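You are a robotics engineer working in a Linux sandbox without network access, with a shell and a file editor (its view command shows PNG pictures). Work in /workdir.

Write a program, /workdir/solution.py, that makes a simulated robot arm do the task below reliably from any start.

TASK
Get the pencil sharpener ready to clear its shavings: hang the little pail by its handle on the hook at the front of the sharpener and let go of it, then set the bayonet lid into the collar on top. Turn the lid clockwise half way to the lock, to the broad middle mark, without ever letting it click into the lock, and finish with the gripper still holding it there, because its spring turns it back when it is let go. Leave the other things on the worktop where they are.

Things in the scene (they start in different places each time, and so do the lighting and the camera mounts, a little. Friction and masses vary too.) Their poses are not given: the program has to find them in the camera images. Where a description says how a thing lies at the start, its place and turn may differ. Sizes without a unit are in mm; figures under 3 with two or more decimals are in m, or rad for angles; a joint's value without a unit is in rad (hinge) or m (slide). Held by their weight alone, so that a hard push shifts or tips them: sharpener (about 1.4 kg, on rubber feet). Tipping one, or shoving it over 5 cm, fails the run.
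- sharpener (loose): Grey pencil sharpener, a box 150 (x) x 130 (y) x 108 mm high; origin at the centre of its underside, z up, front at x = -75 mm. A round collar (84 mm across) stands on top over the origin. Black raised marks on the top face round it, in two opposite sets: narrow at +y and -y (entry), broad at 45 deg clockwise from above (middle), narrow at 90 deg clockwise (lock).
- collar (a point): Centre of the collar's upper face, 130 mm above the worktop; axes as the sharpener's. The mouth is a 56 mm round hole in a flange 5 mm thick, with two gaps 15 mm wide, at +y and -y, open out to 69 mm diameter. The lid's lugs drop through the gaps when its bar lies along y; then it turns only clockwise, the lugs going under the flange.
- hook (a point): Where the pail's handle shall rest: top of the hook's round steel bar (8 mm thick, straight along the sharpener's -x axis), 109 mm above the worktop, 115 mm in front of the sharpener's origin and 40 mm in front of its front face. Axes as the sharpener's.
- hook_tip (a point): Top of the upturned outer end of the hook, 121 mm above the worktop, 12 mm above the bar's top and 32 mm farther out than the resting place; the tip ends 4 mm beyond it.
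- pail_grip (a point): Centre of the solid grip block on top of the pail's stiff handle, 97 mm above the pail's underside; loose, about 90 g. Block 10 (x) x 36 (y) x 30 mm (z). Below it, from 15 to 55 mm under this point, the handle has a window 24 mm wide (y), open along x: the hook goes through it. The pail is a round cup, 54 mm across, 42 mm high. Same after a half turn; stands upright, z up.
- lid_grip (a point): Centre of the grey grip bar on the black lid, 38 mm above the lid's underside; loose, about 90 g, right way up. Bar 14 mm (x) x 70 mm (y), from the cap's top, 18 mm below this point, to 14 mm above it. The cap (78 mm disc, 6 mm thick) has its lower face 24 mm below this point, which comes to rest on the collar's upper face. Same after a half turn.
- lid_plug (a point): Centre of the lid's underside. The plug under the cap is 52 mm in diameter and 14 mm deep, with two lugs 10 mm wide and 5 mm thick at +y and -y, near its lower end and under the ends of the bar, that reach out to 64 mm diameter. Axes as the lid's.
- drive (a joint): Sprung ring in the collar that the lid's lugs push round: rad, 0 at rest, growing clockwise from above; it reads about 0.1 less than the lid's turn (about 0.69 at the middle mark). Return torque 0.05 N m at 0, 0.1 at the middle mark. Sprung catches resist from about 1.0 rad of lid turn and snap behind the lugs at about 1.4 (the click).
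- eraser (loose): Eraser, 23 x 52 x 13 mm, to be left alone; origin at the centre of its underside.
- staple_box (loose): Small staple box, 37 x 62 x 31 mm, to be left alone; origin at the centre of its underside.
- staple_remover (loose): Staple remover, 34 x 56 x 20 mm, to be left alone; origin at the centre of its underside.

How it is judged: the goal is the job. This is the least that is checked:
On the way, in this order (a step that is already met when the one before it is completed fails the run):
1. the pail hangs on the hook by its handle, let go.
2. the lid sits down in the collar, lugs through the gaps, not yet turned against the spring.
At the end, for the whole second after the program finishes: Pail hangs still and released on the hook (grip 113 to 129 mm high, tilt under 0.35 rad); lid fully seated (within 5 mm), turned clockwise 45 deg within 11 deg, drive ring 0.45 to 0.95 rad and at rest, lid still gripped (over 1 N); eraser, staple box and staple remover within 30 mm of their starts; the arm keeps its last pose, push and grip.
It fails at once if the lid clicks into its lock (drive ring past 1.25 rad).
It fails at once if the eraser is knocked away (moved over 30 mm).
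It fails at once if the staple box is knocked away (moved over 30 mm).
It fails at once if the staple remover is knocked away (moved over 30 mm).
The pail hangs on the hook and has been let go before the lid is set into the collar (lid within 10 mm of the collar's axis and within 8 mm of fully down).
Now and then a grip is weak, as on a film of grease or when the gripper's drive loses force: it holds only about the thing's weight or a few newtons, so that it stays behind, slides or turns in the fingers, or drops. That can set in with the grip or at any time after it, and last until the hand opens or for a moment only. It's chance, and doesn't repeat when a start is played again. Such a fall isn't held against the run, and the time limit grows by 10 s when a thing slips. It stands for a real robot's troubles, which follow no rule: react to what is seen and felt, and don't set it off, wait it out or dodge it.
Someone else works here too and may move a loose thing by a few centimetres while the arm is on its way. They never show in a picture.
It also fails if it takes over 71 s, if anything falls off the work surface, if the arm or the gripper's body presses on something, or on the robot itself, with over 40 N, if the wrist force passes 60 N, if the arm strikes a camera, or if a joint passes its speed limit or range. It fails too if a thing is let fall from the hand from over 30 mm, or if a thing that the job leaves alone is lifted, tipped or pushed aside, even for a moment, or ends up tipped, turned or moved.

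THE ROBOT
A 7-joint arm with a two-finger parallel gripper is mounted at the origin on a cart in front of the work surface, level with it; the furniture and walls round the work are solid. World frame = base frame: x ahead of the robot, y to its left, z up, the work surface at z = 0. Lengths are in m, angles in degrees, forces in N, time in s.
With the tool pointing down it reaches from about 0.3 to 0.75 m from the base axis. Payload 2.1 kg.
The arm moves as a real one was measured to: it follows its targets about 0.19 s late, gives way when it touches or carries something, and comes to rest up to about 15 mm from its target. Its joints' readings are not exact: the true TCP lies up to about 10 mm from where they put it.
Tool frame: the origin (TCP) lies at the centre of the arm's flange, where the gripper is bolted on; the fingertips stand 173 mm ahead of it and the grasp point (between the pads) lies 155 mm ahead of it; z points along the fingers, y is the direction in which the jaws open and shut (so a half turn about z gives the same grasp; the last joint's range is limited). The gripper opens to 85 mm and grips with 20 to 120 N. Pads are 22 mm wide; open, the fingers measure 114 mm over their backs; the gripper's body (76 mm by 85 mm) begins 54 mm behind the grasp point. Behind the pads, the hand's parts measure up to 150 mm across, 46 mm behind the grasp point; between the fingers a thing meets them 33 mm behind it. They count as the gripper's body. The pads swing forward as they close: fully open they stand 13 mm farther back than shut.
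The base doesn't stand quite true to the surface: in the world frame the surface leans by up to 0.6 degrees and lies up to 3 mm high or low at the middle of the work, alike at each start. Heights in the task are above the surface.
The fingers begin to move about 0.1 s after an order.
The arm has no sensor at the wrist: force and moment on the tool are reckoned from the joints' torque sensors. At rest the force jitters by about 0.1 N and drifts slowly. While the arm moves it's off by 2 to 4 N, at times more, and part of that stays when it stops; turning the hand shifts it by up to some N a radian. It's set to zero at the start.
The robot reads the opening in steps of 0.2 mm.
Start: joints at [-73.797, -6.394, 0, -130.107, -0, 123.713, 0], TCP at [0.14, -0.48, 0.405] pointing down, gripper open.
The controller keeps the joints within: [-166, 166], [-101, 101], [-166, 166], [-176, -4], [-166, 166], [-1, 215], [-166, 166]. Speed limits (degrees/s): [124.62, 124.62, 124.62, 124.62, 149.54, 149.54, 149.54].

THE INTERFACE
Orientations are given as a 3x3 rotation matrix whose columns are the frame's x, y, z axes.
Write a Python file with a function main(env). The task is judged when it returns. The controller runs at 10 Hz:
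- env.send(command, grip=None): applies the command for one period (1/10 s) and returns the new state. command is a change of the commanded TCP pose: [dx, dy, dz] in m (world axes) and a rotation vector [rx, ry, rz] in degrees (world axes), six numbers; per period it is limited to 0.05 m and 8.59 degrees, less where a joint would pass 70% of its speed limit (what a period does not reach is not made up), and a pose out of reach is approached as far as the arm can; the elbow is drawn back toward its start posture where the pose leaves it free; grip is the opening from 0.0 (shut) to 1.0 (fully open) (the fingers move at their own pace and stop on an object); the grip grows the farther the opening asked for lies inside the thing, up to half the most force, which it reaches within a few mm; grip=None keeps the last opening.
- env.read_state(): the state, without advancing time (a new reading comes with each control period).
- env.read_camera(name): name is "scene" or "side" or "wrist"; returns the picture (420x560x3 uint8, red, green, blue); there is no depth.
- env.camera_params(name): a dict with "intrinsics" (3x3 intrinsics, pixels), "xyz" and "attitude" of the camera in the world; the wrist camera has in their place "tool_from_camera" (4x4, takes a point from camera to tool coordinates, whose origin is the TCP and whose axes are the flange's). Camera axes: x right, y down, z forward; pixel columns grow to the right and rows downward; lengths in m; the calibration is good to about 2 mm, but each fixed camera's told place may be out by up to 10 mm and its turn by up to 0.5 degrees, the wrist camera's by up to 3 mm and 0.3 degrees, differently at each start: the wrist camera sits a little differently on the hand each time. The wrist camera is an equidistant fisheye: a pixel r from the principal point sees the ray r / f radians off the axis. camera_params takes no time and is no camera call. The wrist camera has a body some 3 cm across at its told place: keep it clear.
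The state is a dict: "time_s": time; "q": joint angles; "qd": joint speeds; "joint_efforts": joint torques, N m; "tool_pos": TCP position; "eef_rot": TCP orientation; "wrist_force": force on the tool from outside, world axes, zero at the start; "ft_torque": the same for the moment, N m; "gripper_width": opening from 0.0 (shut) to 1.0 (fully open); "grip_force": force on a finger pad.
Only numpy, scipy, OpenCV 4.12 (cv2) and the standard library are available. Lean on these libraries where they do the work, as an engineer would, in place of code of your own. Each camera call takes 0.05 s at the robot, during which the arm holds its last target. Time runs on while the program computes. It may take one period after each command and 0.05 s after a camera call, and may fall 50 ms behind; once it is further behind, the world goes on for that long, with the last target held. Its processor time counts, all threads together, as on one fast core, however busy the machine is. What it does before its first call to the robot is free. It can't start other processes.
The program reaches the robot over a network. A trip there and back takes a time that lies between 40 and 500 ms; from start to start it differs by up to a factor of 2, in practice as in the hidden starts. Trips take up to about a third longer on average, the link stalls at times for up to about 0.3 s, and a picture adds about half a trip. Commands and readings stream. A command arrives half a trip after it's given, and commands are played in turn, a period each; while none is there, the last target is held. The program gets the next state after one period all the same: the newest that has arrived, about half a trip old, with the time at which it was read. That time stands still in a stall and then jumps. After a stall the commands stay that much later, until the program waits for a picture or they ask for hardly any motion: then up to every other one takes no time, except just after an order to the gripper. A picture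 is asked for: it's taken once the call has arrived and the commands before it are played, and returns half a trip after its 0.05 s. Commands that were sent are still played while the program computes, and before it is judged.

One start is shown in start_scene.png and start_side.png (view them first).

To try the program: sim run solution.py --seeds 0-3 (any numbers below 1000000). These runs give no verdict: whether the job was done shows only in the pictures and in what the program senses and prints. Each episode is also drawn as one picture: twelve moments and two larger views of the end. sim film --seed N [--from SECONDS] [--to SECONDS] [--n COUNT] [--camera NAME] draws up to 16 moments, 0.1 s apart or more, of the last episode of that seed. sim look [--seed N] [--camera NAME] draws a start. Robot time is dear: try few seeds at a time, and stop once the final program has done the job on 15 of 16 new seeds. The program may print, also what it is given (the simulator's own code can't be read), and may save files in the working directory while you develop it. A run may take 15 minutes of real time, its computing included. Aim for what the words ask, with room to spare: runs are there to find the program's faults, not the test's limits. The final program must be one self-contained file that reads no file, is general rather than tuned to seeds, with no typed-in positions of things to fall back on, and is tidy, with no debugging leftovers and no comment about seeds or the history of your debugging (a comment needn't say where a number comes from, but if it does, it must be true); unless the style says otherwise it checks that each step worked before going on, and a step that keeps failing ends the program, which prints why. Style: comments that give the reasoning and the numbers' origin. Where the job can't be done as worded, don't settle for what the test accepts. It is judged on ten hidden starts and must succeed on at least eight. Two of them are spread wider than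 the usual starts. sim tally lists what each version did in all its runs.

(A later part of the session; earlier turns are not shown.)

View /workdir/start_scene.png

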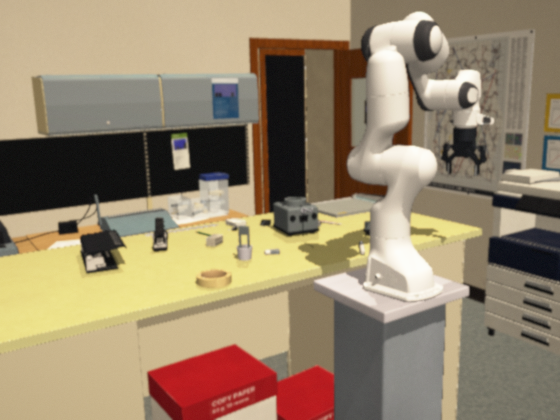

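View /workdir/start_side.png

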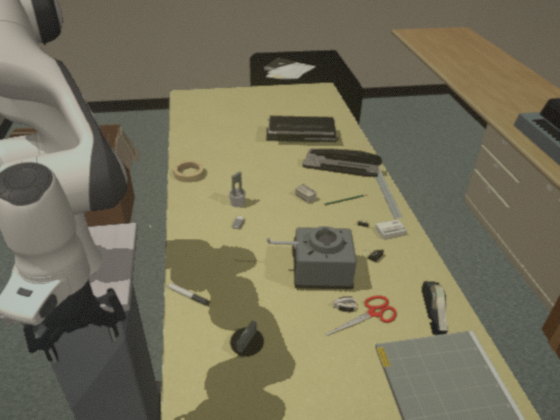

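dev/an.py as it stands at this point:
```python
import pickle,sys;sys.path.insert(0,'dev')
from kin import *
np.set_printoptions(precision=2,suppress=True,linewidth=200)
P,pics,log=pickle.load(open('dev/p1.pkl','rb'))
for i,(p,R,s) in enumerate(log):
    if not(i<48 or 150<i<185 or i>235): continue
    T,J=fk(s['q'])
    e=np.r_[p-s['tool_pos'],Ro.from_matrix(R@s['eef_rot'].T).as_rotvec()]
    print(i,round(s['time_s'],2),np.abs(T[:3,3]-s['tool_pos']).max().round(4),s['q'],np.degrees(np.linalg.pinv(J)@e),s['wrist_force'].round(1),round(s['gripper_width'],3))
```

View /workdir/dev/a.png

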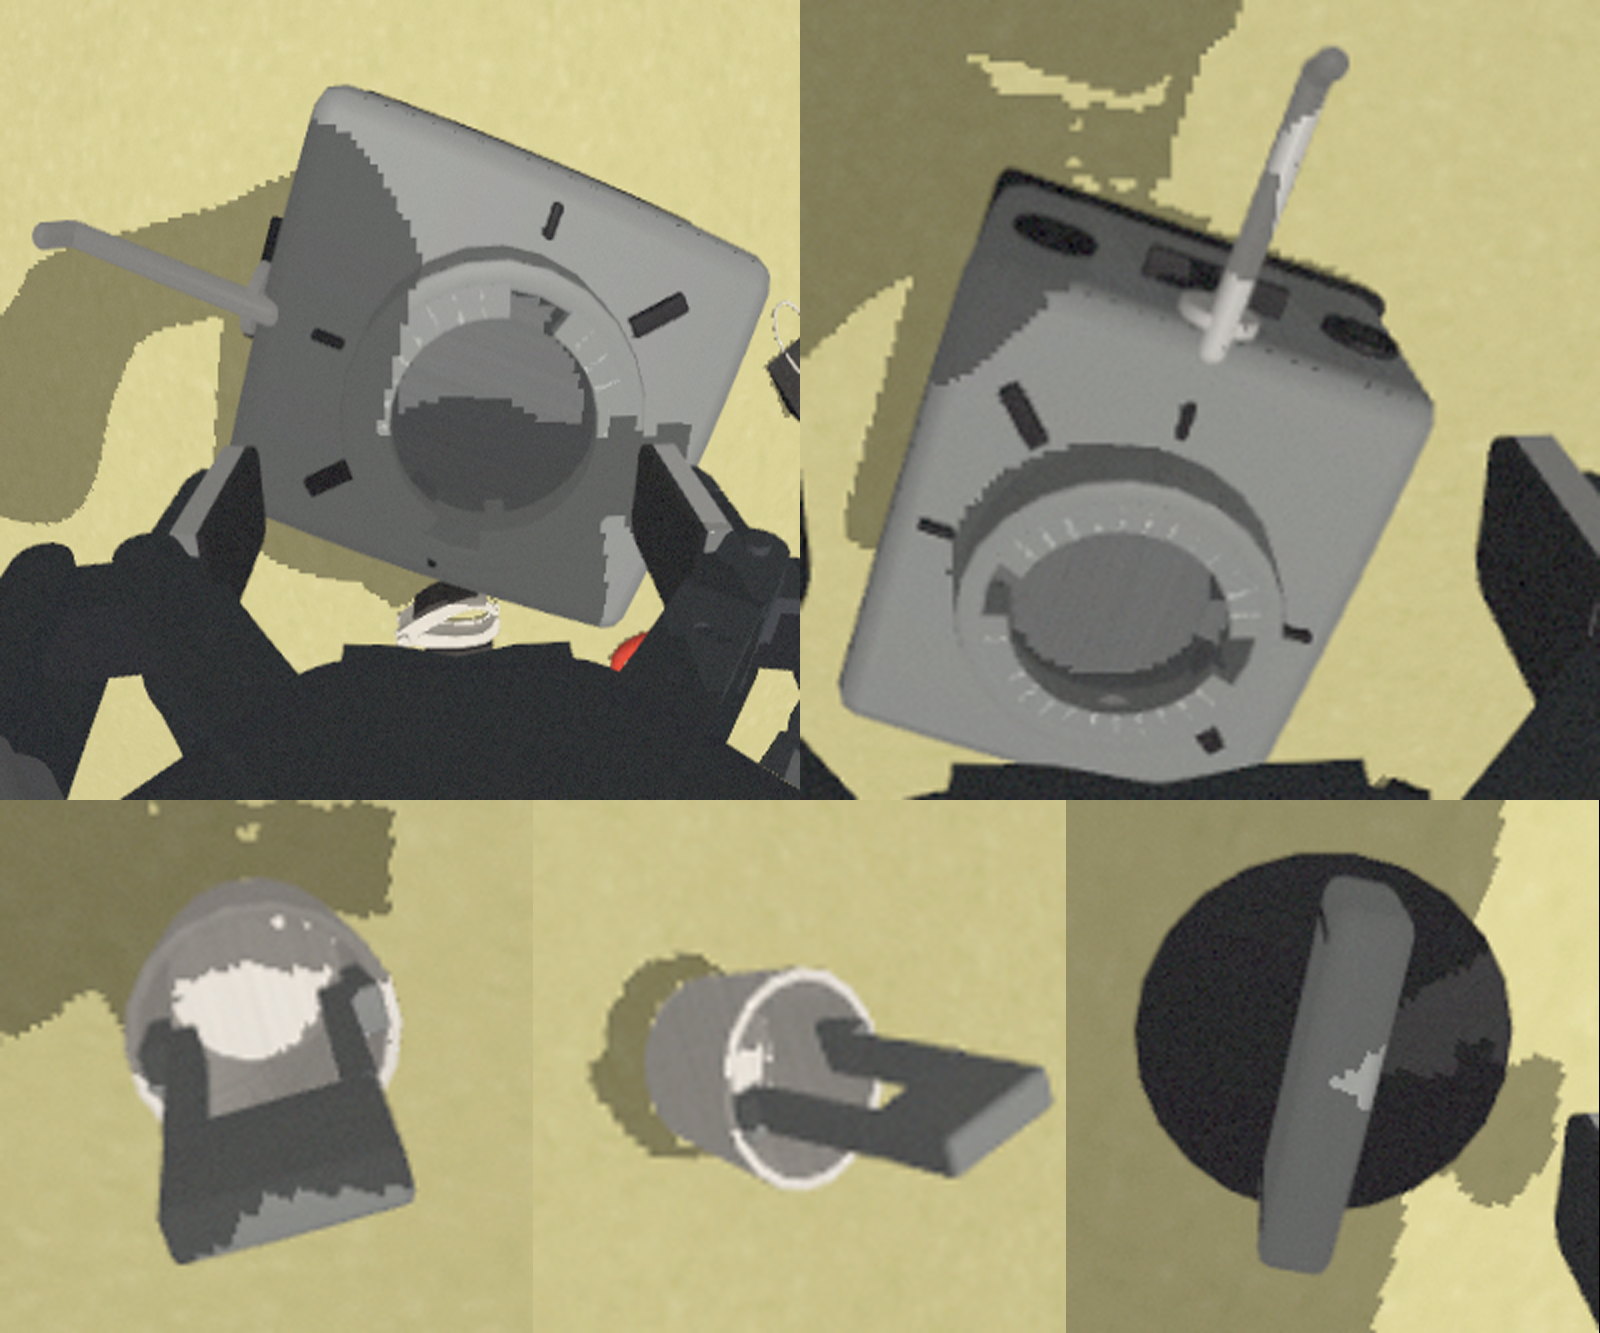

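```bash
cd /workdir; cat > dev/probe2.py <<'E'
import numpy as np, pickle
from scipy.spatial.transform import Rotation as Ro
np.set_printoptions(precision=1,suppress=True,linewidth=200)
DH=[(0,.333,0),(0,0,-90),(0,.316,90),(.0825,0,90),(-.0825,.384,-90),(0,0,90),(.088,.107,90)]
def fk(q):
    T=np.eye(4);Z=[];O=[]
    for (a,d,al),t in zip(DH,np.radians(q)):
        ca,sa=np.cos(np.radians(al)),np.sin(np.radians(al));c,s=np.cos(t),np.sin(t)
        T=T@np.array([[c,-s,0,a],[s*ca,c*ca,-sa,-d*sa],[s*sa,c*sa,ca,d*ca],[0,0,0,1]]);Z.append(T[:3,2]);O.append(T[:3,3])
    Z=np.array(Z);O=np.array(O)
    return T,np.vstack([np.cross(Z,T[:3,3]-O).T,Z.T])
def Rd(y): return Ro.from_euler('z',y,degrees=True).as_matrix()@np.diag([1.,-1,-1])
def main(env):
    s=env.read_state(); log=[];pics=[]
    P={n:env.camera_params(n) for n in ('scene','side','wrist')}
    C=dict(p=s['tool_pos'].copy(),R=s['eef_rot'].copy(),dp=s['tool_pos'].copy(),dR=s['eef_rot'].copy(),b=np.zeros(6),s=s)
    def snap(n='wrist'):
        a=env.read_state(); im=env.read_camera(n); b=env.read_state(); pics.append((n,im,a,b,len(log)))
    def step(p,R,x=0):
        C['dp']=p;C['dR']=R; b=C['b']+x
        p=p+b[:3];R=Ro.from_rotvec(b[3:]).as_matrix()@R
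        s=env.send(np.r_[p-C['p'],Ro.from_matrix(R@C['R'].T).as_rotvec(degrees=True)]); C['p']=p;C['R']=R;C['s']=s; log.append((p,R,s)); return s
    def move(p,y):
        p=np.array(p,float);p0=C['dp'];R0=C['dR'];rv=Ro.from_matrix(Rd(y)@R0.T).as_rotvec()
        n=int(max(4,np.linalg.norm(p-p0)/.02,np.degrees(np.linalg.norm(rv))/4.5))+1
        for i in range(1,n+1):
            u=i/n;u=u*u*(3-2*u); step(p0+(p-p0)*u,Ro.from_rotvec(rv*u).as_matrix()@R0)
    def settle(mode,amp,n=20):
        out=[]
        for i in range(n):
            s=C['s'];e=np.r_[C['dp']-s['tool_pos'],Ro.from_matrix(C['dR']@s['eef_rot'].T).as_rotvec()]
            tip=e[:3]+.18*(C['dR'][:,2]-s['eef_rot'][:,2]); out.append(np.linalg.norm(tip)*1000)
            if i>=4: C['b']=C['b']+(.2 if mode!='I' else .25)*e
            x=0
            J=fk(s['q'])[1];K=np.diag([40,30,50,25,35,25,10.])+J.T@np.diag([400,400,400,15,15,15.])@J
            f=np.array([.54,.87,.64,1.28,.84,.3,.56])
            if mode=='D': x=amp*(-1)**i*J@np.linalg.solve(K,f*[1,1,1,1,1,-1,1])
            if mode=='F': x=amp*J@np.linalg.solve(K,f*np.clip(np.degrees(np.linalg.pinv(J)@e)/.15,-1,1))
            step(C['dp'],C['dR'],x)
        print(mode,amp,np.array(out),tip*1000,np.degrees(e[3:]),C['b']*1000)
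    move([.6,0,.6],0)
    for i in range(5): step(C['dp'],C['dR'])
    snap()
    for mode,amp in [('I',0),('D',1),('D',2),('F',.6)]:
        C['b']*=0
        move([.52,.1,.42],-60);
        move([.62,-.05,.38],-90);settle(mode,amp)
        snap()
        move([.623,-.053,.38],-88);settle(mode,amp)
        move([.62,-.05,.36],-88);settle(mode,amp)
        snap()
    pickle.dump((P,pics,log),open('/workdir/dev/p2.pkl','wb'))
E
sim run dev/probe2.py --seeds 1; for s in $(seq 6 29); do sim look --seed $s --camera side; done >/dev/null; python3 -c "
import cv2,numpy as np
I=[cv2.imread(f'pics/look_{i}.png')[90:400,150:440] for i in range(14,38)]
cv2.imwrite('dev/a.png',np.vstack([np.hstack(I[k:k+6]) for k in range(0,24,6)]))
"
```

View /workdir/dev/a.png

```text
seed 1: ran (43.68 s)
  peaks (forces smoothed over 0.04 s; joint_speed as a share of its limit): {'wrist_N': 1.96, 'joint_speed': 0.48}
  printed:
    I 0 [48.8 28.1 15.3 11.6  8.5  7.4  6.4  5.5  3.9  2.5  1.4  2.3  3.4  4.   4.   3.6  3.1  2.5  1.9  1.5] [-1.3 -0.1  0.7] [-0.1 -0.1  0.4] [  4.5   0.5   2.3 -10.1  12.8  -7.6]
    I 0 [3.4 2.8 2.2 1.8 1.6 1.5 1.5 1.4 1.2 0.9 0.6 0.4 0.4 0.5 0.6 0.7 0.7 0.8 0.9 0.9] [ 0.   0.9 -0.1] [ 0.1 -0.1 -0.5] [ 5.2 -0.2  2.2 -5.8  6.3 11.8]
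    I 0 [15.2 10.5  6.2  3.3  2.3  2.4  2.5  2.8  3.2  3.5  4.1  5.1  6.   6.4  5.9  4.8  3.2  1.7  0.5  1.1] [-0.1  0.3 -1. ] [0.2 0.5 0.1] [ -6.8   2.2   6.4   3.2 -14.1 -19. ]
    D 1 [46.3 30.  16.   9.7  8.   6.6  5.8  4.8  3.9  3.   1.7  0.9  1.   1.4  2.1  2.5  2.9  2.8  2.9  2.7] [-2.  -1.5 -1. ] [-0.1  0.   0.4] [ 3.  -0.2  2.1 11.9  6.8 -1.3]
    D 1 [4.4 4.3 3.7 2.8 2.4 1.6 1.4 1.1 1.1 0.8 0.9 0.8 0.8 0.8 0.8 0.8 0.9 0.8 0.7 0.7] [-0.6 -0.2  0.2] [-0.2 -0.2 -0.3] [ 0.5 -0.2  1.9 -1.6 -1.5  2.5]
    D 1 [16.  11.   6.3  3.8  2.   1.8  1.5  1.4  0.7  0.6  0.6  0.8  1.1  1.4  1.7  1.7  1.8  1.8  1.8  1.7] [-1.1  0.1  1.4] [0.1 0.2 0.1] [ -2.1   0.7   3.9  -3.  -13.4   1.2]
    D 2 [47.1 27.7 15.9  8.   6.   5.3  4.1  3.1  2.3  1.5  1.1  1.1  1.3  1.5  1.6  1.2  1.5  3.1  3.3  1.6] [ 0.7  1.3 -0.6] [ 0.1 -0.  -0.4] [ 1.2  1.3  3.5  6.2 -2.5 -6.9]
    D 2 [6.  5.4 5.  3.8 2.7 2.6 1.9 2.4 2.  1.7 1.1 1.1 1.1 1.2 1.2 1.3 1.3 1.2 1.1 0.8] [-0.4  0.5  0.5] [-0.  -0.1 -0. ] [-0.9  0.5  3.5  2.  -5.1  1.1]
    D 2 [17.1 13.   8.8  5.   2.7  2.1  1.6  1.2  0.9  0.4  0.3  0.2  0.4  0.9  0.7  0.7  0.9  0.9  0.7  0.6] [-0.5 -0.1  0.3] [0.  0.2 0.1] [-0.   0.6  3.2  1.5 -3.   1.1]
    F 0.6 [46.4 27.3 16.  10.7  7.3  5.9  5.2  3.9  2.5  1.4  1.   1.2  1.5  1.6  1.5  1.2  1.   0.8  0.8  0.8] [-0.1  0.1 -0.8] [0.  0.  0.1] [ 1.6  0.3  1.9 11.8  5.7 -5.8]
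    F 0.6 [4.3 4.1 3.8 3.  1.7 0.9 0.7 0.9 1.  1.1 1.1 1.1 1.  0.9 0.9 0.9 0.9 0.9 0.9 0.9] [-0.2 -0.4  0.7] [-0.1 -0.1  0. ] [ 1.  -0.5  3.9  5.8  2.4  3.8]
    F 0.6 [17.7 14.3  9.3  5.4  3.5  3.3  3.2  2.9  2.3  1.7  0.9  0.4  0.3  0.8  1.   1.2  1.2  1.2  1.2  1.2] [-0.8 -0.   0.9] [-0.1  0.1  0. ] [  0.    1.2   3.   -4.1 -13.    0.4]
seed 1 drawn, picture: /workdir/pics/film_3_1.png
1 run
```

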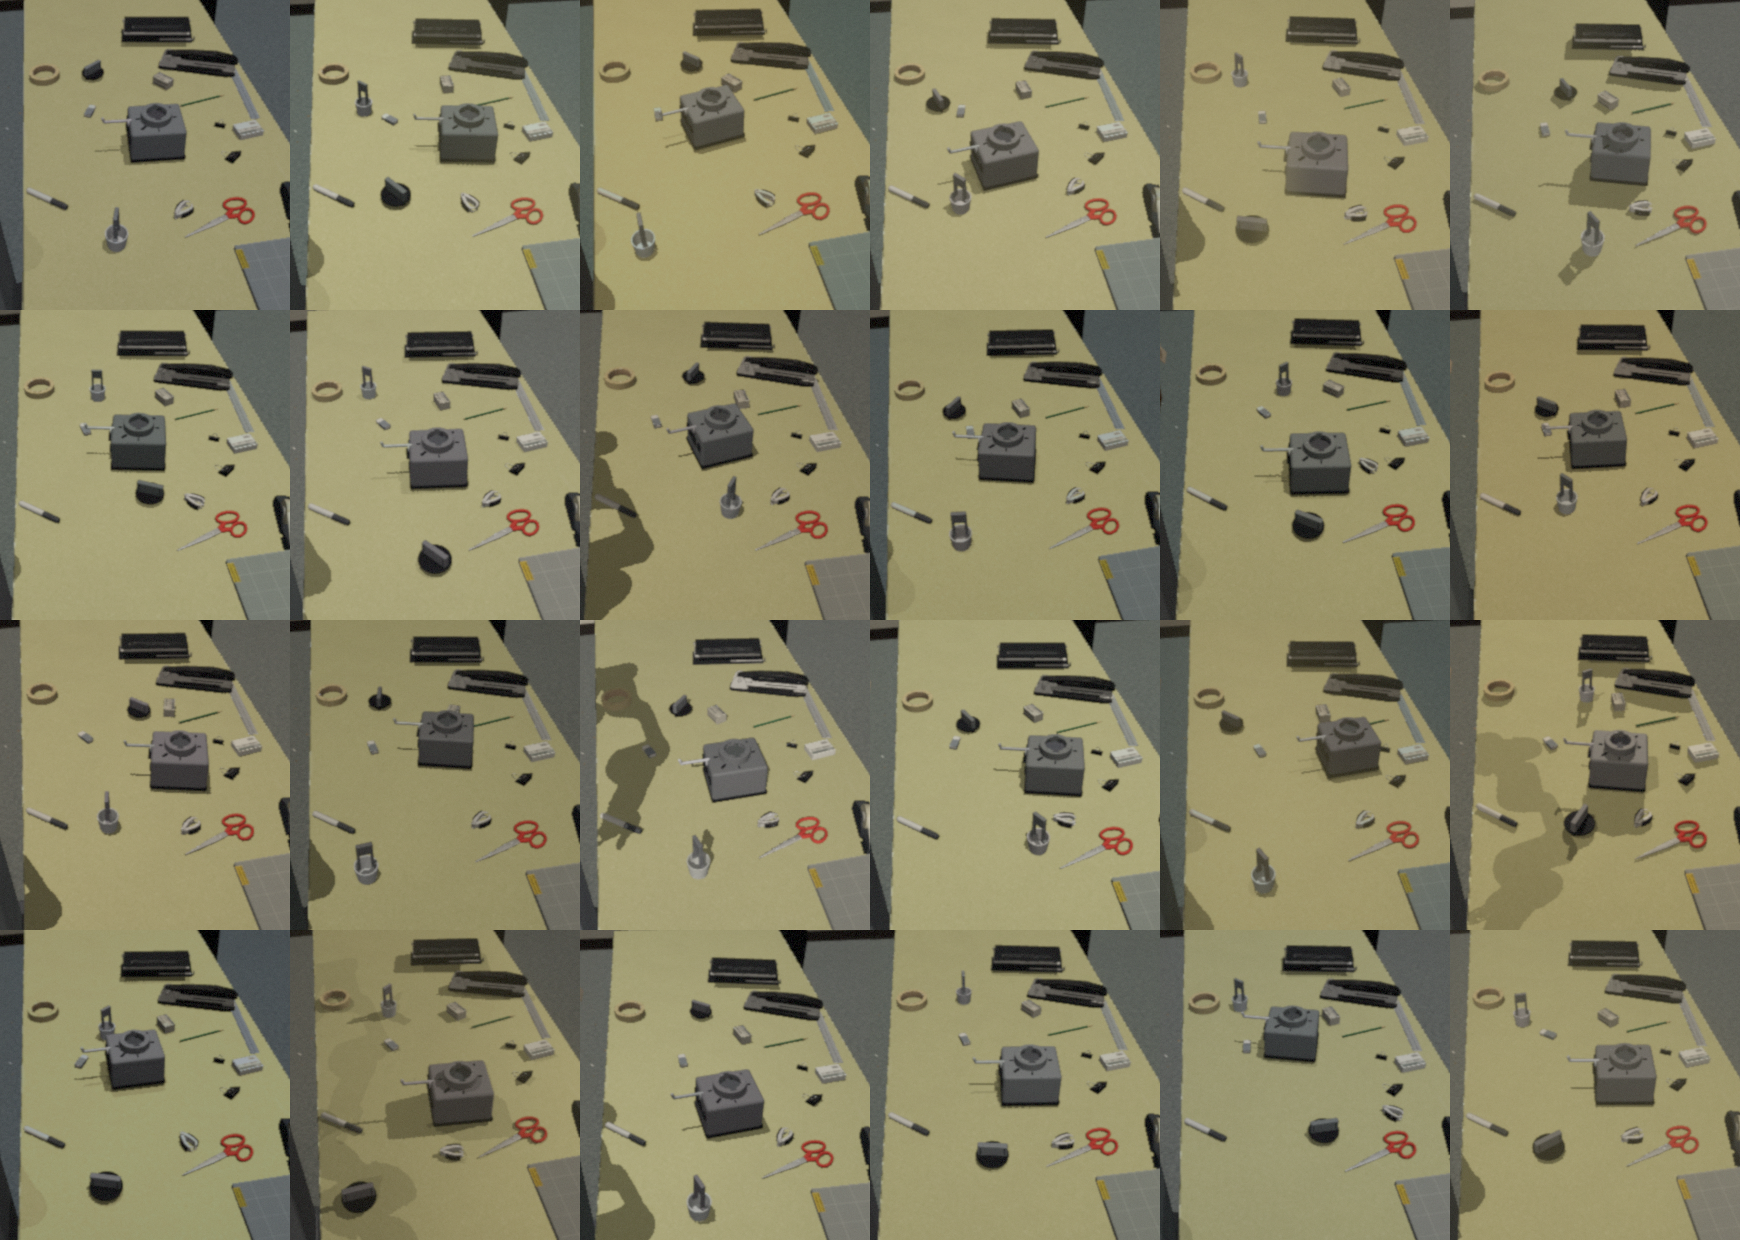

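```bash
cd /workdir; cat > dev/vis.py <<'E'
import itertools
from collections import namedtuple

import cv2
import numpy as np
from scipy.optimize import least_squares
from scipy.spatial.transform import Rotation

cv2.setNumThreads(1)    # all threads' time is charged, so more of them gain nothing
MM = 1e-3
DEG = np.pi / 180


# ------------------------------------------------------------------ poses (4x4, m, rad)

def pose(xyz=(0, 0, 0), rotvec=(0, 0, 0)):
    T = np.eye(4)
    T[:3, :3] = cv2.Rodrigues(np.array(rotvec, float))[0]
    T[:3, 3] = xyz
    return T


def shift(x=0.0, y=0.0, z=0.0):
    return pose((x, y, z))


def spin(angle):
    return pose(rotvec=(0, 0, angle))


def apply(T, points):
    return points @ T[:3, :3].T + T[:3, 3]


def rotvec_of(R):
    return Rotation.from_matrix(R[:3, :3]).as_rotvec()


def yaw_of(T):
    return np.arctan2(T[1, 0], T[0, 0])


def tilt_of(T):
    return np.arccos(min(1.0, T[2, 2]))


def wrap(angle, period=2 * np.pi):
    return (angle + period / 2) % period - period / 2


def upright(T):
    """The same place and heading, standing plumb."""
    return pose(T[:3, 3], (0, 0, yaw_of(T)))


inv = np.linalg.inv


# ------------------------------------------------------------------ shapes
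# A thing is a list of convex parts, in the order in which they cover each other when seen
# from above, with its origin at the centre of its underside. Sizes are in mm and come from
# the task's text unless marked "seen": those were measured in wrist pictures.

BLACK, DARK, GREY, LIGHT = range(4)
Part = namedtuple("Part", "points tone")
Thing = namedtuple("Thing", "name parts symmetry")


def box(x, y, z, radius=0.0):
    """Corner points of a box with the given ranges, its edges rounded by `radius`."""
    signs = np.array(list(itertools.product((-1, 1), repeat=3)))
    ranges = np.array([x, y, z], float)
    corners = ranges.mean(1) + signs * (np.ptp(ranges, axis=1) / 2 - radius)
    if not radius:
        return corners * MM
    fan = np.array([d for d in itertools.product(range(4), repeat=3) if sum(d) == 3], float)
    fan /= np.linalg.norm(fan, axis=1, keepdims=True)
    return (corners[:, None] + signs[:, None] * fan * radius).reshape(-1, 3) * MM


def rings(*levels):
    """Points of a round body given as (radius, height) pairs."""
    a = np.linspace(0, 2 * np.pi, 48, endpoint=False)
    return np.vstack([np.c_[r * np.cos(a), r * np.sin(a), np.full(48, z)] for r, z in levels]) * MM


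def rod(start, end):
    """A piece of the hook's 8 mm bar between two (x, z) points of its axis."""
    return np.vstack([box((x - 4, x + 4), (-4, 4), (z - 4, z + 4), 4) for x, z in (start, end)])


def mark(angle, outer, width):
    """A mark on the sharpener's top, `angle` degrees clockwise from +y (sizes seen)."""
    points = box((-width / 2, width / 2), (48, outer), (108, 109))
    return Part(apply(spin(-angle * DEG), points), BLACK)


SHARPENER = Thing("sharpener", [
    Part(box((-75, 75), (-65, 65), (0, 108), 8), GREY),     # rounding seen
    *[mark(a + half, outer, width) for half in (0, 180)
      for a, outer, width in ((0, 58, 3), (45, 66, 6), (90, 58, 3))],
    Part(rings((42, 108), (42, 130)), GREY),
    Part(rod((-75, 105), (-135, 105)), GREY),               # bend seen
    Part(rod((-135, 105), (-147, 117)), GREY),
], 2 * np.pi)

PAIL = Thing("pail", [
    Part(rings((27, 0), (27, 42)), LIGHT),
    Part(box((-5, 5), (12, 18), (42, 83)), DARK),
    Part(box((-5, 5), (-18, -12), (42, 83)), DARK),
    Part(box((-5, 5), (-18, 18), (82, 112), 1), DARK),
], np.pi)

LID = Thing("lid", [
    Part(rings((26, 0), (26, 14)), BLACK),
    Part(rings((39, 14), (39, 20)), BLACK),
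    Part(box((-7, 7), (-35, 35), (19, 52), 3), GREY),       # rounding seen
], np.pi)


def hand_parts(opening):
    """Generous hulls of the gripper in the tool frame, to blank it out of the pictures."""
    gap, tip = 42.5 * opening, 175 - 13 * opening ** 2
    finger = box((-14, 14), (gap - 3, gap + 14), (tip - 42, tip))
    link = np.vstack([box((-19, 19), (gap + 2, gap + 24), (tip - 50, tip - 36)),
                      box((-22, 22), (10, 75), (60, 109))])
    palm = box((-39, 39), (-42, 42), (60, 92))
    return [finger, finger * (1, -1, 1), link, link * (1, -1, 1), palm]


# ------------------------------------------------------------------ vision

Outline = namedtuple("Outline", "points normals cues")
Fit = namedtuple("Fit", "pose quality")
ON_WORKTOP = 0      # cue of an edge against the worktop; +1 / -1: lighter / darker outside


class View:
    """One wrist picture, and the fitting of known shapes to the edges in it."""

    def __init__(self, image, tool, opening, camera):
        self.tool = tool
        self.K = np.asarray(camera["intrinsics"])
        self.camera = tool @ np.asarray(camera["tool_from_camera"])
        self.to_camera = inv(self.camera)

        # The worktop is yellow and our things are grey or black. Yellowness over
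        # brightness is the same in light and shade, so shadows make no false outlines.
        rgb = cv2.GaussianBlur(image.astype(np.float32), (0, 0), 0.6)
        bright = (rgb[..., 0] + rgb[..., 1]) / 2
        self.yellow = bright - rgb[..., 2]
        ratio = self.yellow / (bright + 12)     # the 12 keeps noise in black from counting
        usual = np.median(ratio[::4, ::4][ratio[::4, ::4] > 0.2])
        self.worktop = np.clip((ratio / usual - 0.35) / 0.3, 0, 1).astype(np.float32)
        self.bright = bright
        self.log_bright = np.log(bright + 12)

        self.free = np.zeros(bright.shape, np.uint8)
        self.free[3:-3, 3:-3] = 1
        for points in hand_parts(opening):
            cv2.fillPoly(self.free, [np.int32(self.rim(points, tool)[1].round())], 0)

    def project(self, points):
        """Pixels of world points in the equidistant fisheye."""
        p = apply(self.to_camera, points)
        r = np.hypot(p[..., 0], p[..., 1]) + 1e-12
        return p[..., :2] * (self.K[0, 0] * np.arctan2(r, p[..., 2]) / r)[..., None] + self.K[:2, 2]

    def on_level(self, pixel, z):
        """The world point at height z that a pixel sees."""
        v = (np.asarray(pixel) - self.K[:2, 2]) / self.K[0, 0]
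        angle = np.linalg.norm(v)
        ray = self.camera[:3, :3] @ np.r_[v * np.sinc(angle / np.pi), np.cos(angle)]
        return self.camera[:3, 3] + ray * (z - self.camera[2, 3]) / min(ray[2], -1e-3)

    def rim(self, points, T):
        """Points every 3 pixels round a convex part's outline: own frame, pixel, normal."""
        world = apply(T, points)
        rays = world - self.camera[:3, 3]
        flat = rays[:, :2] / np.maximum(-rays[:, 2:], 1e-3)     # straight edges stay straight
        order = cv2.convexHull(np.float32(flat), returnPoints=False)[:, 0]
        order = np.r_[order, order[0]]
        run = np.r_[0, np.cumsum(np.linalg.norm(np.diff(self.project(world[order]), axis=0), axis=1))]
        at = np.linspace(0, run[-1], max(8, int(run[-1] / 3)), endpoint=False) + 0.3
        own = np.stack([np.interp(np.r_[at, at + 0.2], run, c) for c in points[order].T], 1)
        pixels, ahead = np.split(self.project(apply(T, own)), 2)
        normals = (ahead - pixels)[:, ::-1] * (-1, 1)
        normals /= np.linalg.norm(normals, axis=1, keepdims=True) + 1e-12
        return own[:len(at)], pixels, normals

    @staticmethod
    def sample(picture, pixels, mode=cv2.INTER_LINEAR):
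        grid = np.float32(pixels).reshape(len(pixels), -1, 2)
        return cv2.remap(picture, grid, None, mode).reshape(pixels.shape[:-1])

    def outline(self, thing, T, behind=(), before=()):
        """The edges of `thing` at pose T that should show, given the (thing, pose) pairs
        behind and before it. Parts are painted in turn to learn what borders on what."""
        labels = np.zeros_like(self.free)
        tones, own = [GREY], []
        for other, at in (*behind, (thing, T), *before):
            for part in other.parts:
                rim = self.rim(part.points, at)
                cv2.fillPoly(labels, [np.int32(rim[1] * 16)], len(tones), shift=4)
                if other is thing:
                    own.append((*rim, np.full(len(rim[0]), len(tones))))
                tones.append(part.tone)
        points, pixels, normals, label = map(np.concatenate, zip(*own))
        inner, outer = (self.sample(labels, pixels + d * normals, cv2.INTER_NEAREST) for d in (-1, 2.5))
        step = np.take(tones, outer) - np.take(tones, label)
        # Neighbouring tones are left out: a shadow can turn their order round.
        keep = (inner == label) & (outer < label) & ((outer == 0) | (abs(step) >= 2))
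        return Outline(points[keep], normals[keep], np.where(outer == 0, ON_WORKTOP, np.sign(step))[keep])

    def contrast(self, pixels, normals, cues, reach):
        """-1..1: how well the picture shows the expected kind of edge at the pixels
        (one row of pixels for each outline point)."""
        inner, outer = (pixels + d * normals[:, None] for d in (-reach, reach))
        result = np.zeros(pixels.shape[:2], np.float32)
        for rows, picture, gain in ((cues == ON_WORKTOP, self.worktop, 1.0),
                                    (cues > 0, self.log_bright, 2.5), (cues < 0, self.log_bright, -2.5)):
            if rows.any():
                result[rows] = gain * (self.sample(picture, outer[rows]) - self.sample(picture, inner[rows]))
        seen = self.sample(self.free, inner, cv2.INTER_NEAREST) & self.sample(self.free, outer, cv2.INTER_NEAREST)
        return np.clip(result, -1, 1) * seen

    def search(self, thing, guess, radius, yaws, **others):
        """(score, pose) of the best match within `radius` of the guess, for each turn."""
        step = 3.5 * np.linalg.norm(guess[:3, 3] - self.camera[:3, 3]) / self.K[0, 0]
        line = step * np.arange(-np.ceil(radius / step), np.ceil(radius / step) + 1)
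        moves = np.array([(x, y) for x in line for y in line if np.hypot(x, y) <= radius + step / 2])
        found = []
        for yaw in yaws:
            T = guess @ spin(yaw)
            edges = self.outline(thing, T, **others)
            if len(edges.points) < 10:
                continue
            points, normals, cues = (a[::len(a) // 90 + 1] for a in edges)
            world = apply(T, points)
            pixels = self.project(world)
            slope = np.stack([self.project(world + d) - pixels for d in np.eye(3)[:2] * MM], 1) / MM
            score = self.contrast(pixels[:, None] + moves @ slope, normals, cues, 2.5).mean(0)
            found.append((score.max(), shift(*moves[score.argmax()]) @ T))
        return sorted(found, key=lambda f: -f[0])

    def edges(self, outline, T, reach):
        """Look along each normal for the edge. Returns its pixel and whether one was found,
        and whether the place can be seen at all."""
        points, normals, cues = outline
        pixels = self.project(apply(T, points))
        offsets = np.arange(-reach - 1, reach + 1.1, 0.5)
        line = pixels[:, None] + offsets[:, None] * normals[:, None]
        # The edge lies at the steepest place of a linear measure; a ratio or a logarithm
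        # would pull it to the dark side.
        profile = np.where((cues == ON_WORKTOP)[:, None], self.sample(self.yellow, line),
                           cues[:, None] * self.sample(self.bright, line))
        slope = np.maximum(np.gradient(profile, axis=1), 0)
        peak = (slope >= np.roll(slope, 1, 1)) & (slope > np.roll(slope, -1, 1))
        merit = (self.contrast(line, normals, cues, 1.5) > 0.45) * peak * np.sqrt(slope)
        merit = (merit / (1 + (offsets / reach) ** 2))[:, 1:-1]
        rows, best = np.arange(len(points)), merit.argmax(1) + 1
        a, b, c = (slope[rows, best + d] for d in (-1, 0, 1))
        offset = offsets[best] + 0.25 * (c - a) / np.maximum(2 * b - a - c, 1e-6)
        seen = self.sample(self.free, pixels, cv2.INTER_NEAREST) > 0
        return pixels + offset[:, None] * normals, seen & (merit.max(1) > 0), seen

    def fit(self, thing, start, prior, sigma, reaches=(6, 3, 2), **others):
        """Refine a pose on the edges. `sigma` says how far it may be from `prior` (shift and
        turn, own axes). Quality: the share of the visible outline that lies on an edge."""
        offset = inv(prior) @ start
        x = np.r_[offset[:3, 3], rotvec_of(offset)]
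        T, quality = start, 0.0
        for reach in reaches:
            outline = self.outline(thing, T, **others)
            if len(outline.points) < 15:
                return Fit(T, 0.0)
            target, found, seen = self.edges(outline, T, reach)
            if found.sum() < 15:
                return Fit(T, 0.0)
            points, normals, target = outline.points[found], outline.normals[found], target[found]

            def misses(x):
                return ((self.project(apply(prior @ pose(x[:3], x[3:]), points)) - target) * normals).sum(1)

            def residuals(x):
                # A Cauchy loss on the edges only; neighbours share their errors, hence the 0.5.
                m, scale = misses(x), reach / 3
                return np.r_[0.5 * scale * np.sign(m) * np.sqrt(np.log1p((m / scale) ** 2)), x / sigma]

            x = least_squares(residuals, x, method="lm", x_scale=[MM] * 3 + [DEG] * 3, ftol=1e-3, max_nfev=60).x
            T = prior @ pose(x[:3], x[3:])
            quality = (abs(misses(x)) < 1.2).sum() / seen.sum()
        return Fit(T, quality)

    def fit_standing(self, thing, start, **others):
        """Fit a thing that stands on the worktop. Its height and lean are left a little free,
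        for the lean of the worktop and the errors of the arm's readings."""
        sigma = np.array([0.05, 0.05, 4 * MM, 0.6 * DEG, 0.6 * DEG, 1.0])
        return self.fit(thing, start, upright(start), sigma, **others)

    def find(self, thing, guess, radius, turn, **others):
        """The best fit within `radius` and +-`turn` of a guess."""
        step = (5 if thing is SHARPENER else 12) * DEG
        yaws = step * np.arange(-np.round(turn / step), np.round(turn / step) + 1)
        matches = self.search(thing, upright(guess), radius, yaws, **others)[:2]
        fits = [self.fit_standing(thing, T, **others) for _, T in matches]
        return max(fits, key=lambda f: f.quality, default=Fit(guess, 0.0))
E
cat > dev/dbg.py <<'E'
import pickle,sys,time
def tool_of(s):
    T=np.eye(4);T[:3,:3]=s['eef_rot'];T[:3,3]=s['tool_pos'];return T
def desc(T): return '%7.1f %7.1f %6.1f yaw %6.1f tilt %5.1f %5.1f'%(*(T[:3,3]*1000),yaw_of(T)/DEG,*(T[:2,2]/DEG))
def draw(v,im,items,size=560,full=False):
    allp=np.vstack([v.project(apply(T,p.points)) for th,T,_ in items for p in th.parts])
    lo=np.clip(allp.min(0)-10,0,[560,420]);hi=np.clip(allp.max(0)+10,0,[560,420])
    if full: lo=np.zeros(2);hi=np.array([560,420])
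    k=size/max(20,(hi-lo).max())
    g=(255*(im[...,::-1]/255)**.65).astype('u1'); g[v.free==0,0]+=40
    o=cv2.warpAffine(g,np.array([[k,0,-lo[0]*k],[0,k,-lo[1]*k]]),(size,size),flags=cv2.INTER_CUBIC)
    for th,T,oth in items:
        ol=v.outline(th,T,**oth)
        if len(ol.points)==0: continue
        tg,f,seen=v.edges(ol,T,3);px=v.project(apply(T,ol.points))
        for p,t,ff,s in zip(px,tg,f,seen):
            if s: cv2.circle(o,tuple(np.int32((p-lo)*k*16)),20,(0,255,0) if ff and np.linalg.norm(p-t)<1.2 else (0,0,255),-1,cv2.LINE_AA,4)
    return o
def sheet(I,name,n=3):
    I=I+[np.zeros_like(I[0])]*(-len(I)%n)
    cv2.imwrite(name,np.vstack([np.hstack(I[k:k+n]) for k in range(0,len(I),n)]))
E
cat > dev/t1.py <<'E'
exec(open('dev/vis.py').read());exec(open('dev/dbg.py').read())
P,pics,log=pickle.load(open('dev/p1.pkl','rb'));pics=pics[2:]
print(P['wrist'],pickle.load(open('dev/p2.pkl','rb'))[0]['wrist'])
O=[]
for th,g,idx in [(SHARPENER,pose((.639,-.076,0),(0,0,-.3)),[1,5,8,9,10]),(PAIL,shift(.477,.203),[1,2,3,4,5]),(LID,shift(.484,-.3),[1,7,11,12,14])]:
  for i in idx:
    _,im,a,b,_=pics[i];t=time.process_time()
    v=View(im,tool_of(b),b['gripper_width'],P['wrist'])
    f=v.find(th,g,.04,.3 if th is SHARPENER else np.pi/2)
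    print(th.name,i,desc(f.pose),round(f.quality,2),round(time.process_time()-t,3))
    O.append(draw(v,im,[(th,f.pose,{})],500))
sheet(O,'dev/a.png',4)
E
python3 dev/t1.py
```

View /workdir/dev/a.png

```text
{'intrinsics': array([[325.1922621 ,   0.        , 279.80434467],
       [  0.        , 325.1922621 , 206.97573251],
       [  0.        ,   0.        ,   1.        ]]), 'tool_from_camera': array([[-2.96211040e-04,  9.63327611e-01,  2.68327832e-01,
        -6.89750017e-02],
       [-9.99999916e-01, -2.09324481e-04, -3.52415783e-04,
         5.20764484e-04],
       [-2.83324270e-04, -2.68327914e-01,  9.63327592e-01,
         3.21320542e-02],
       [ 0.00000000e+00,  0.00000000e+00,  0.00000000e+00,
         1.00000000e+00]])} {'intrinsics': array([[325.1922621 ,   0.        , 279.80434467],
       [  0.        , 325.1922621 , 206.97573251],
       [  0.        ,   0.        ,   1.        ]]), 'tool_from_camera': array([[-2.96211040e-04,  9.63327611e-01,  2.68327832e-01,
        -6.89753840e-02],
       [-9.99999916e-01, -2.09324481e-04, -3.52415783e-04,
         5.24708826e-04],
       [-2.83324270e-04, -2.68327914e-01,  9.63327592e-01,
         3.21330464e-02],
       [ 0.00000000e+00,  0.00000000e+00,  0.00000000e+00,
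         1.00000000e+00]])}
sharpener 1   651.2   -82.1    0.0 yaw  -17.2 tilt  -0.0  -0.0 0.47 0.203
sharpener 5   652.5   -80.5    0.0 yaw  -17.2 tilt   0.0   0.0 0.55 0.149
sharpener 8   650.4   -79.8    0.0 yaw  -17.2 tilt   0.0   0.0 0.29 0.091
sharpener 9   650.3   -79.8    0.0 yaw  -17.2 tilt  -0.0   0.0 0.37 0.092
sharpener 10   652.0   -79.3   -0.0 yaw  -17.2 tilt   0.0   0.0 0.31 0.101
pail 1   501.0   209.0   -0.0 yaw   24.0 tilt  -0.0   0.0 0.33 0.07
pail 2   491.4   213.8    0.0 yaw   36.0 tilt   0.0  -0.0 0.34 0.088
pail 3   491.8   214.9    0.0 yaw   36.0 tilt   0.0  -0.0 0.35 0.109
pail 4   496.9   219.2   -0.2 yaw   54.4 tilt  -0.0  -0.0 0.62 0.109
pail 5   497.5   213.3    0.0 yaw   36.0 tilt   0.0  -0.0 0.53 0.071
lid 1   489.2  -304.4   -0.2 yaw    7.9 tilt  -0.1  -0.0 0.96 0.074
lid 7   491.4  -298.6    0.1 yaw    8.3 tilt  -0.4  -0.0 0.97 0.086
lid 11   493.3  -300.1   -1.8 yaw    8.0 tilt  -0.1  -0.1 1.0 0.108
lid 12   494.3  -298.4   -1.6 yaw    8.1 tilt  -0.0   0.1 0.99 0.134
lid 14   494.1  -298.5   -1.3 yaw    8.1 tilt   0.0   0.1 0.97 0.132
```

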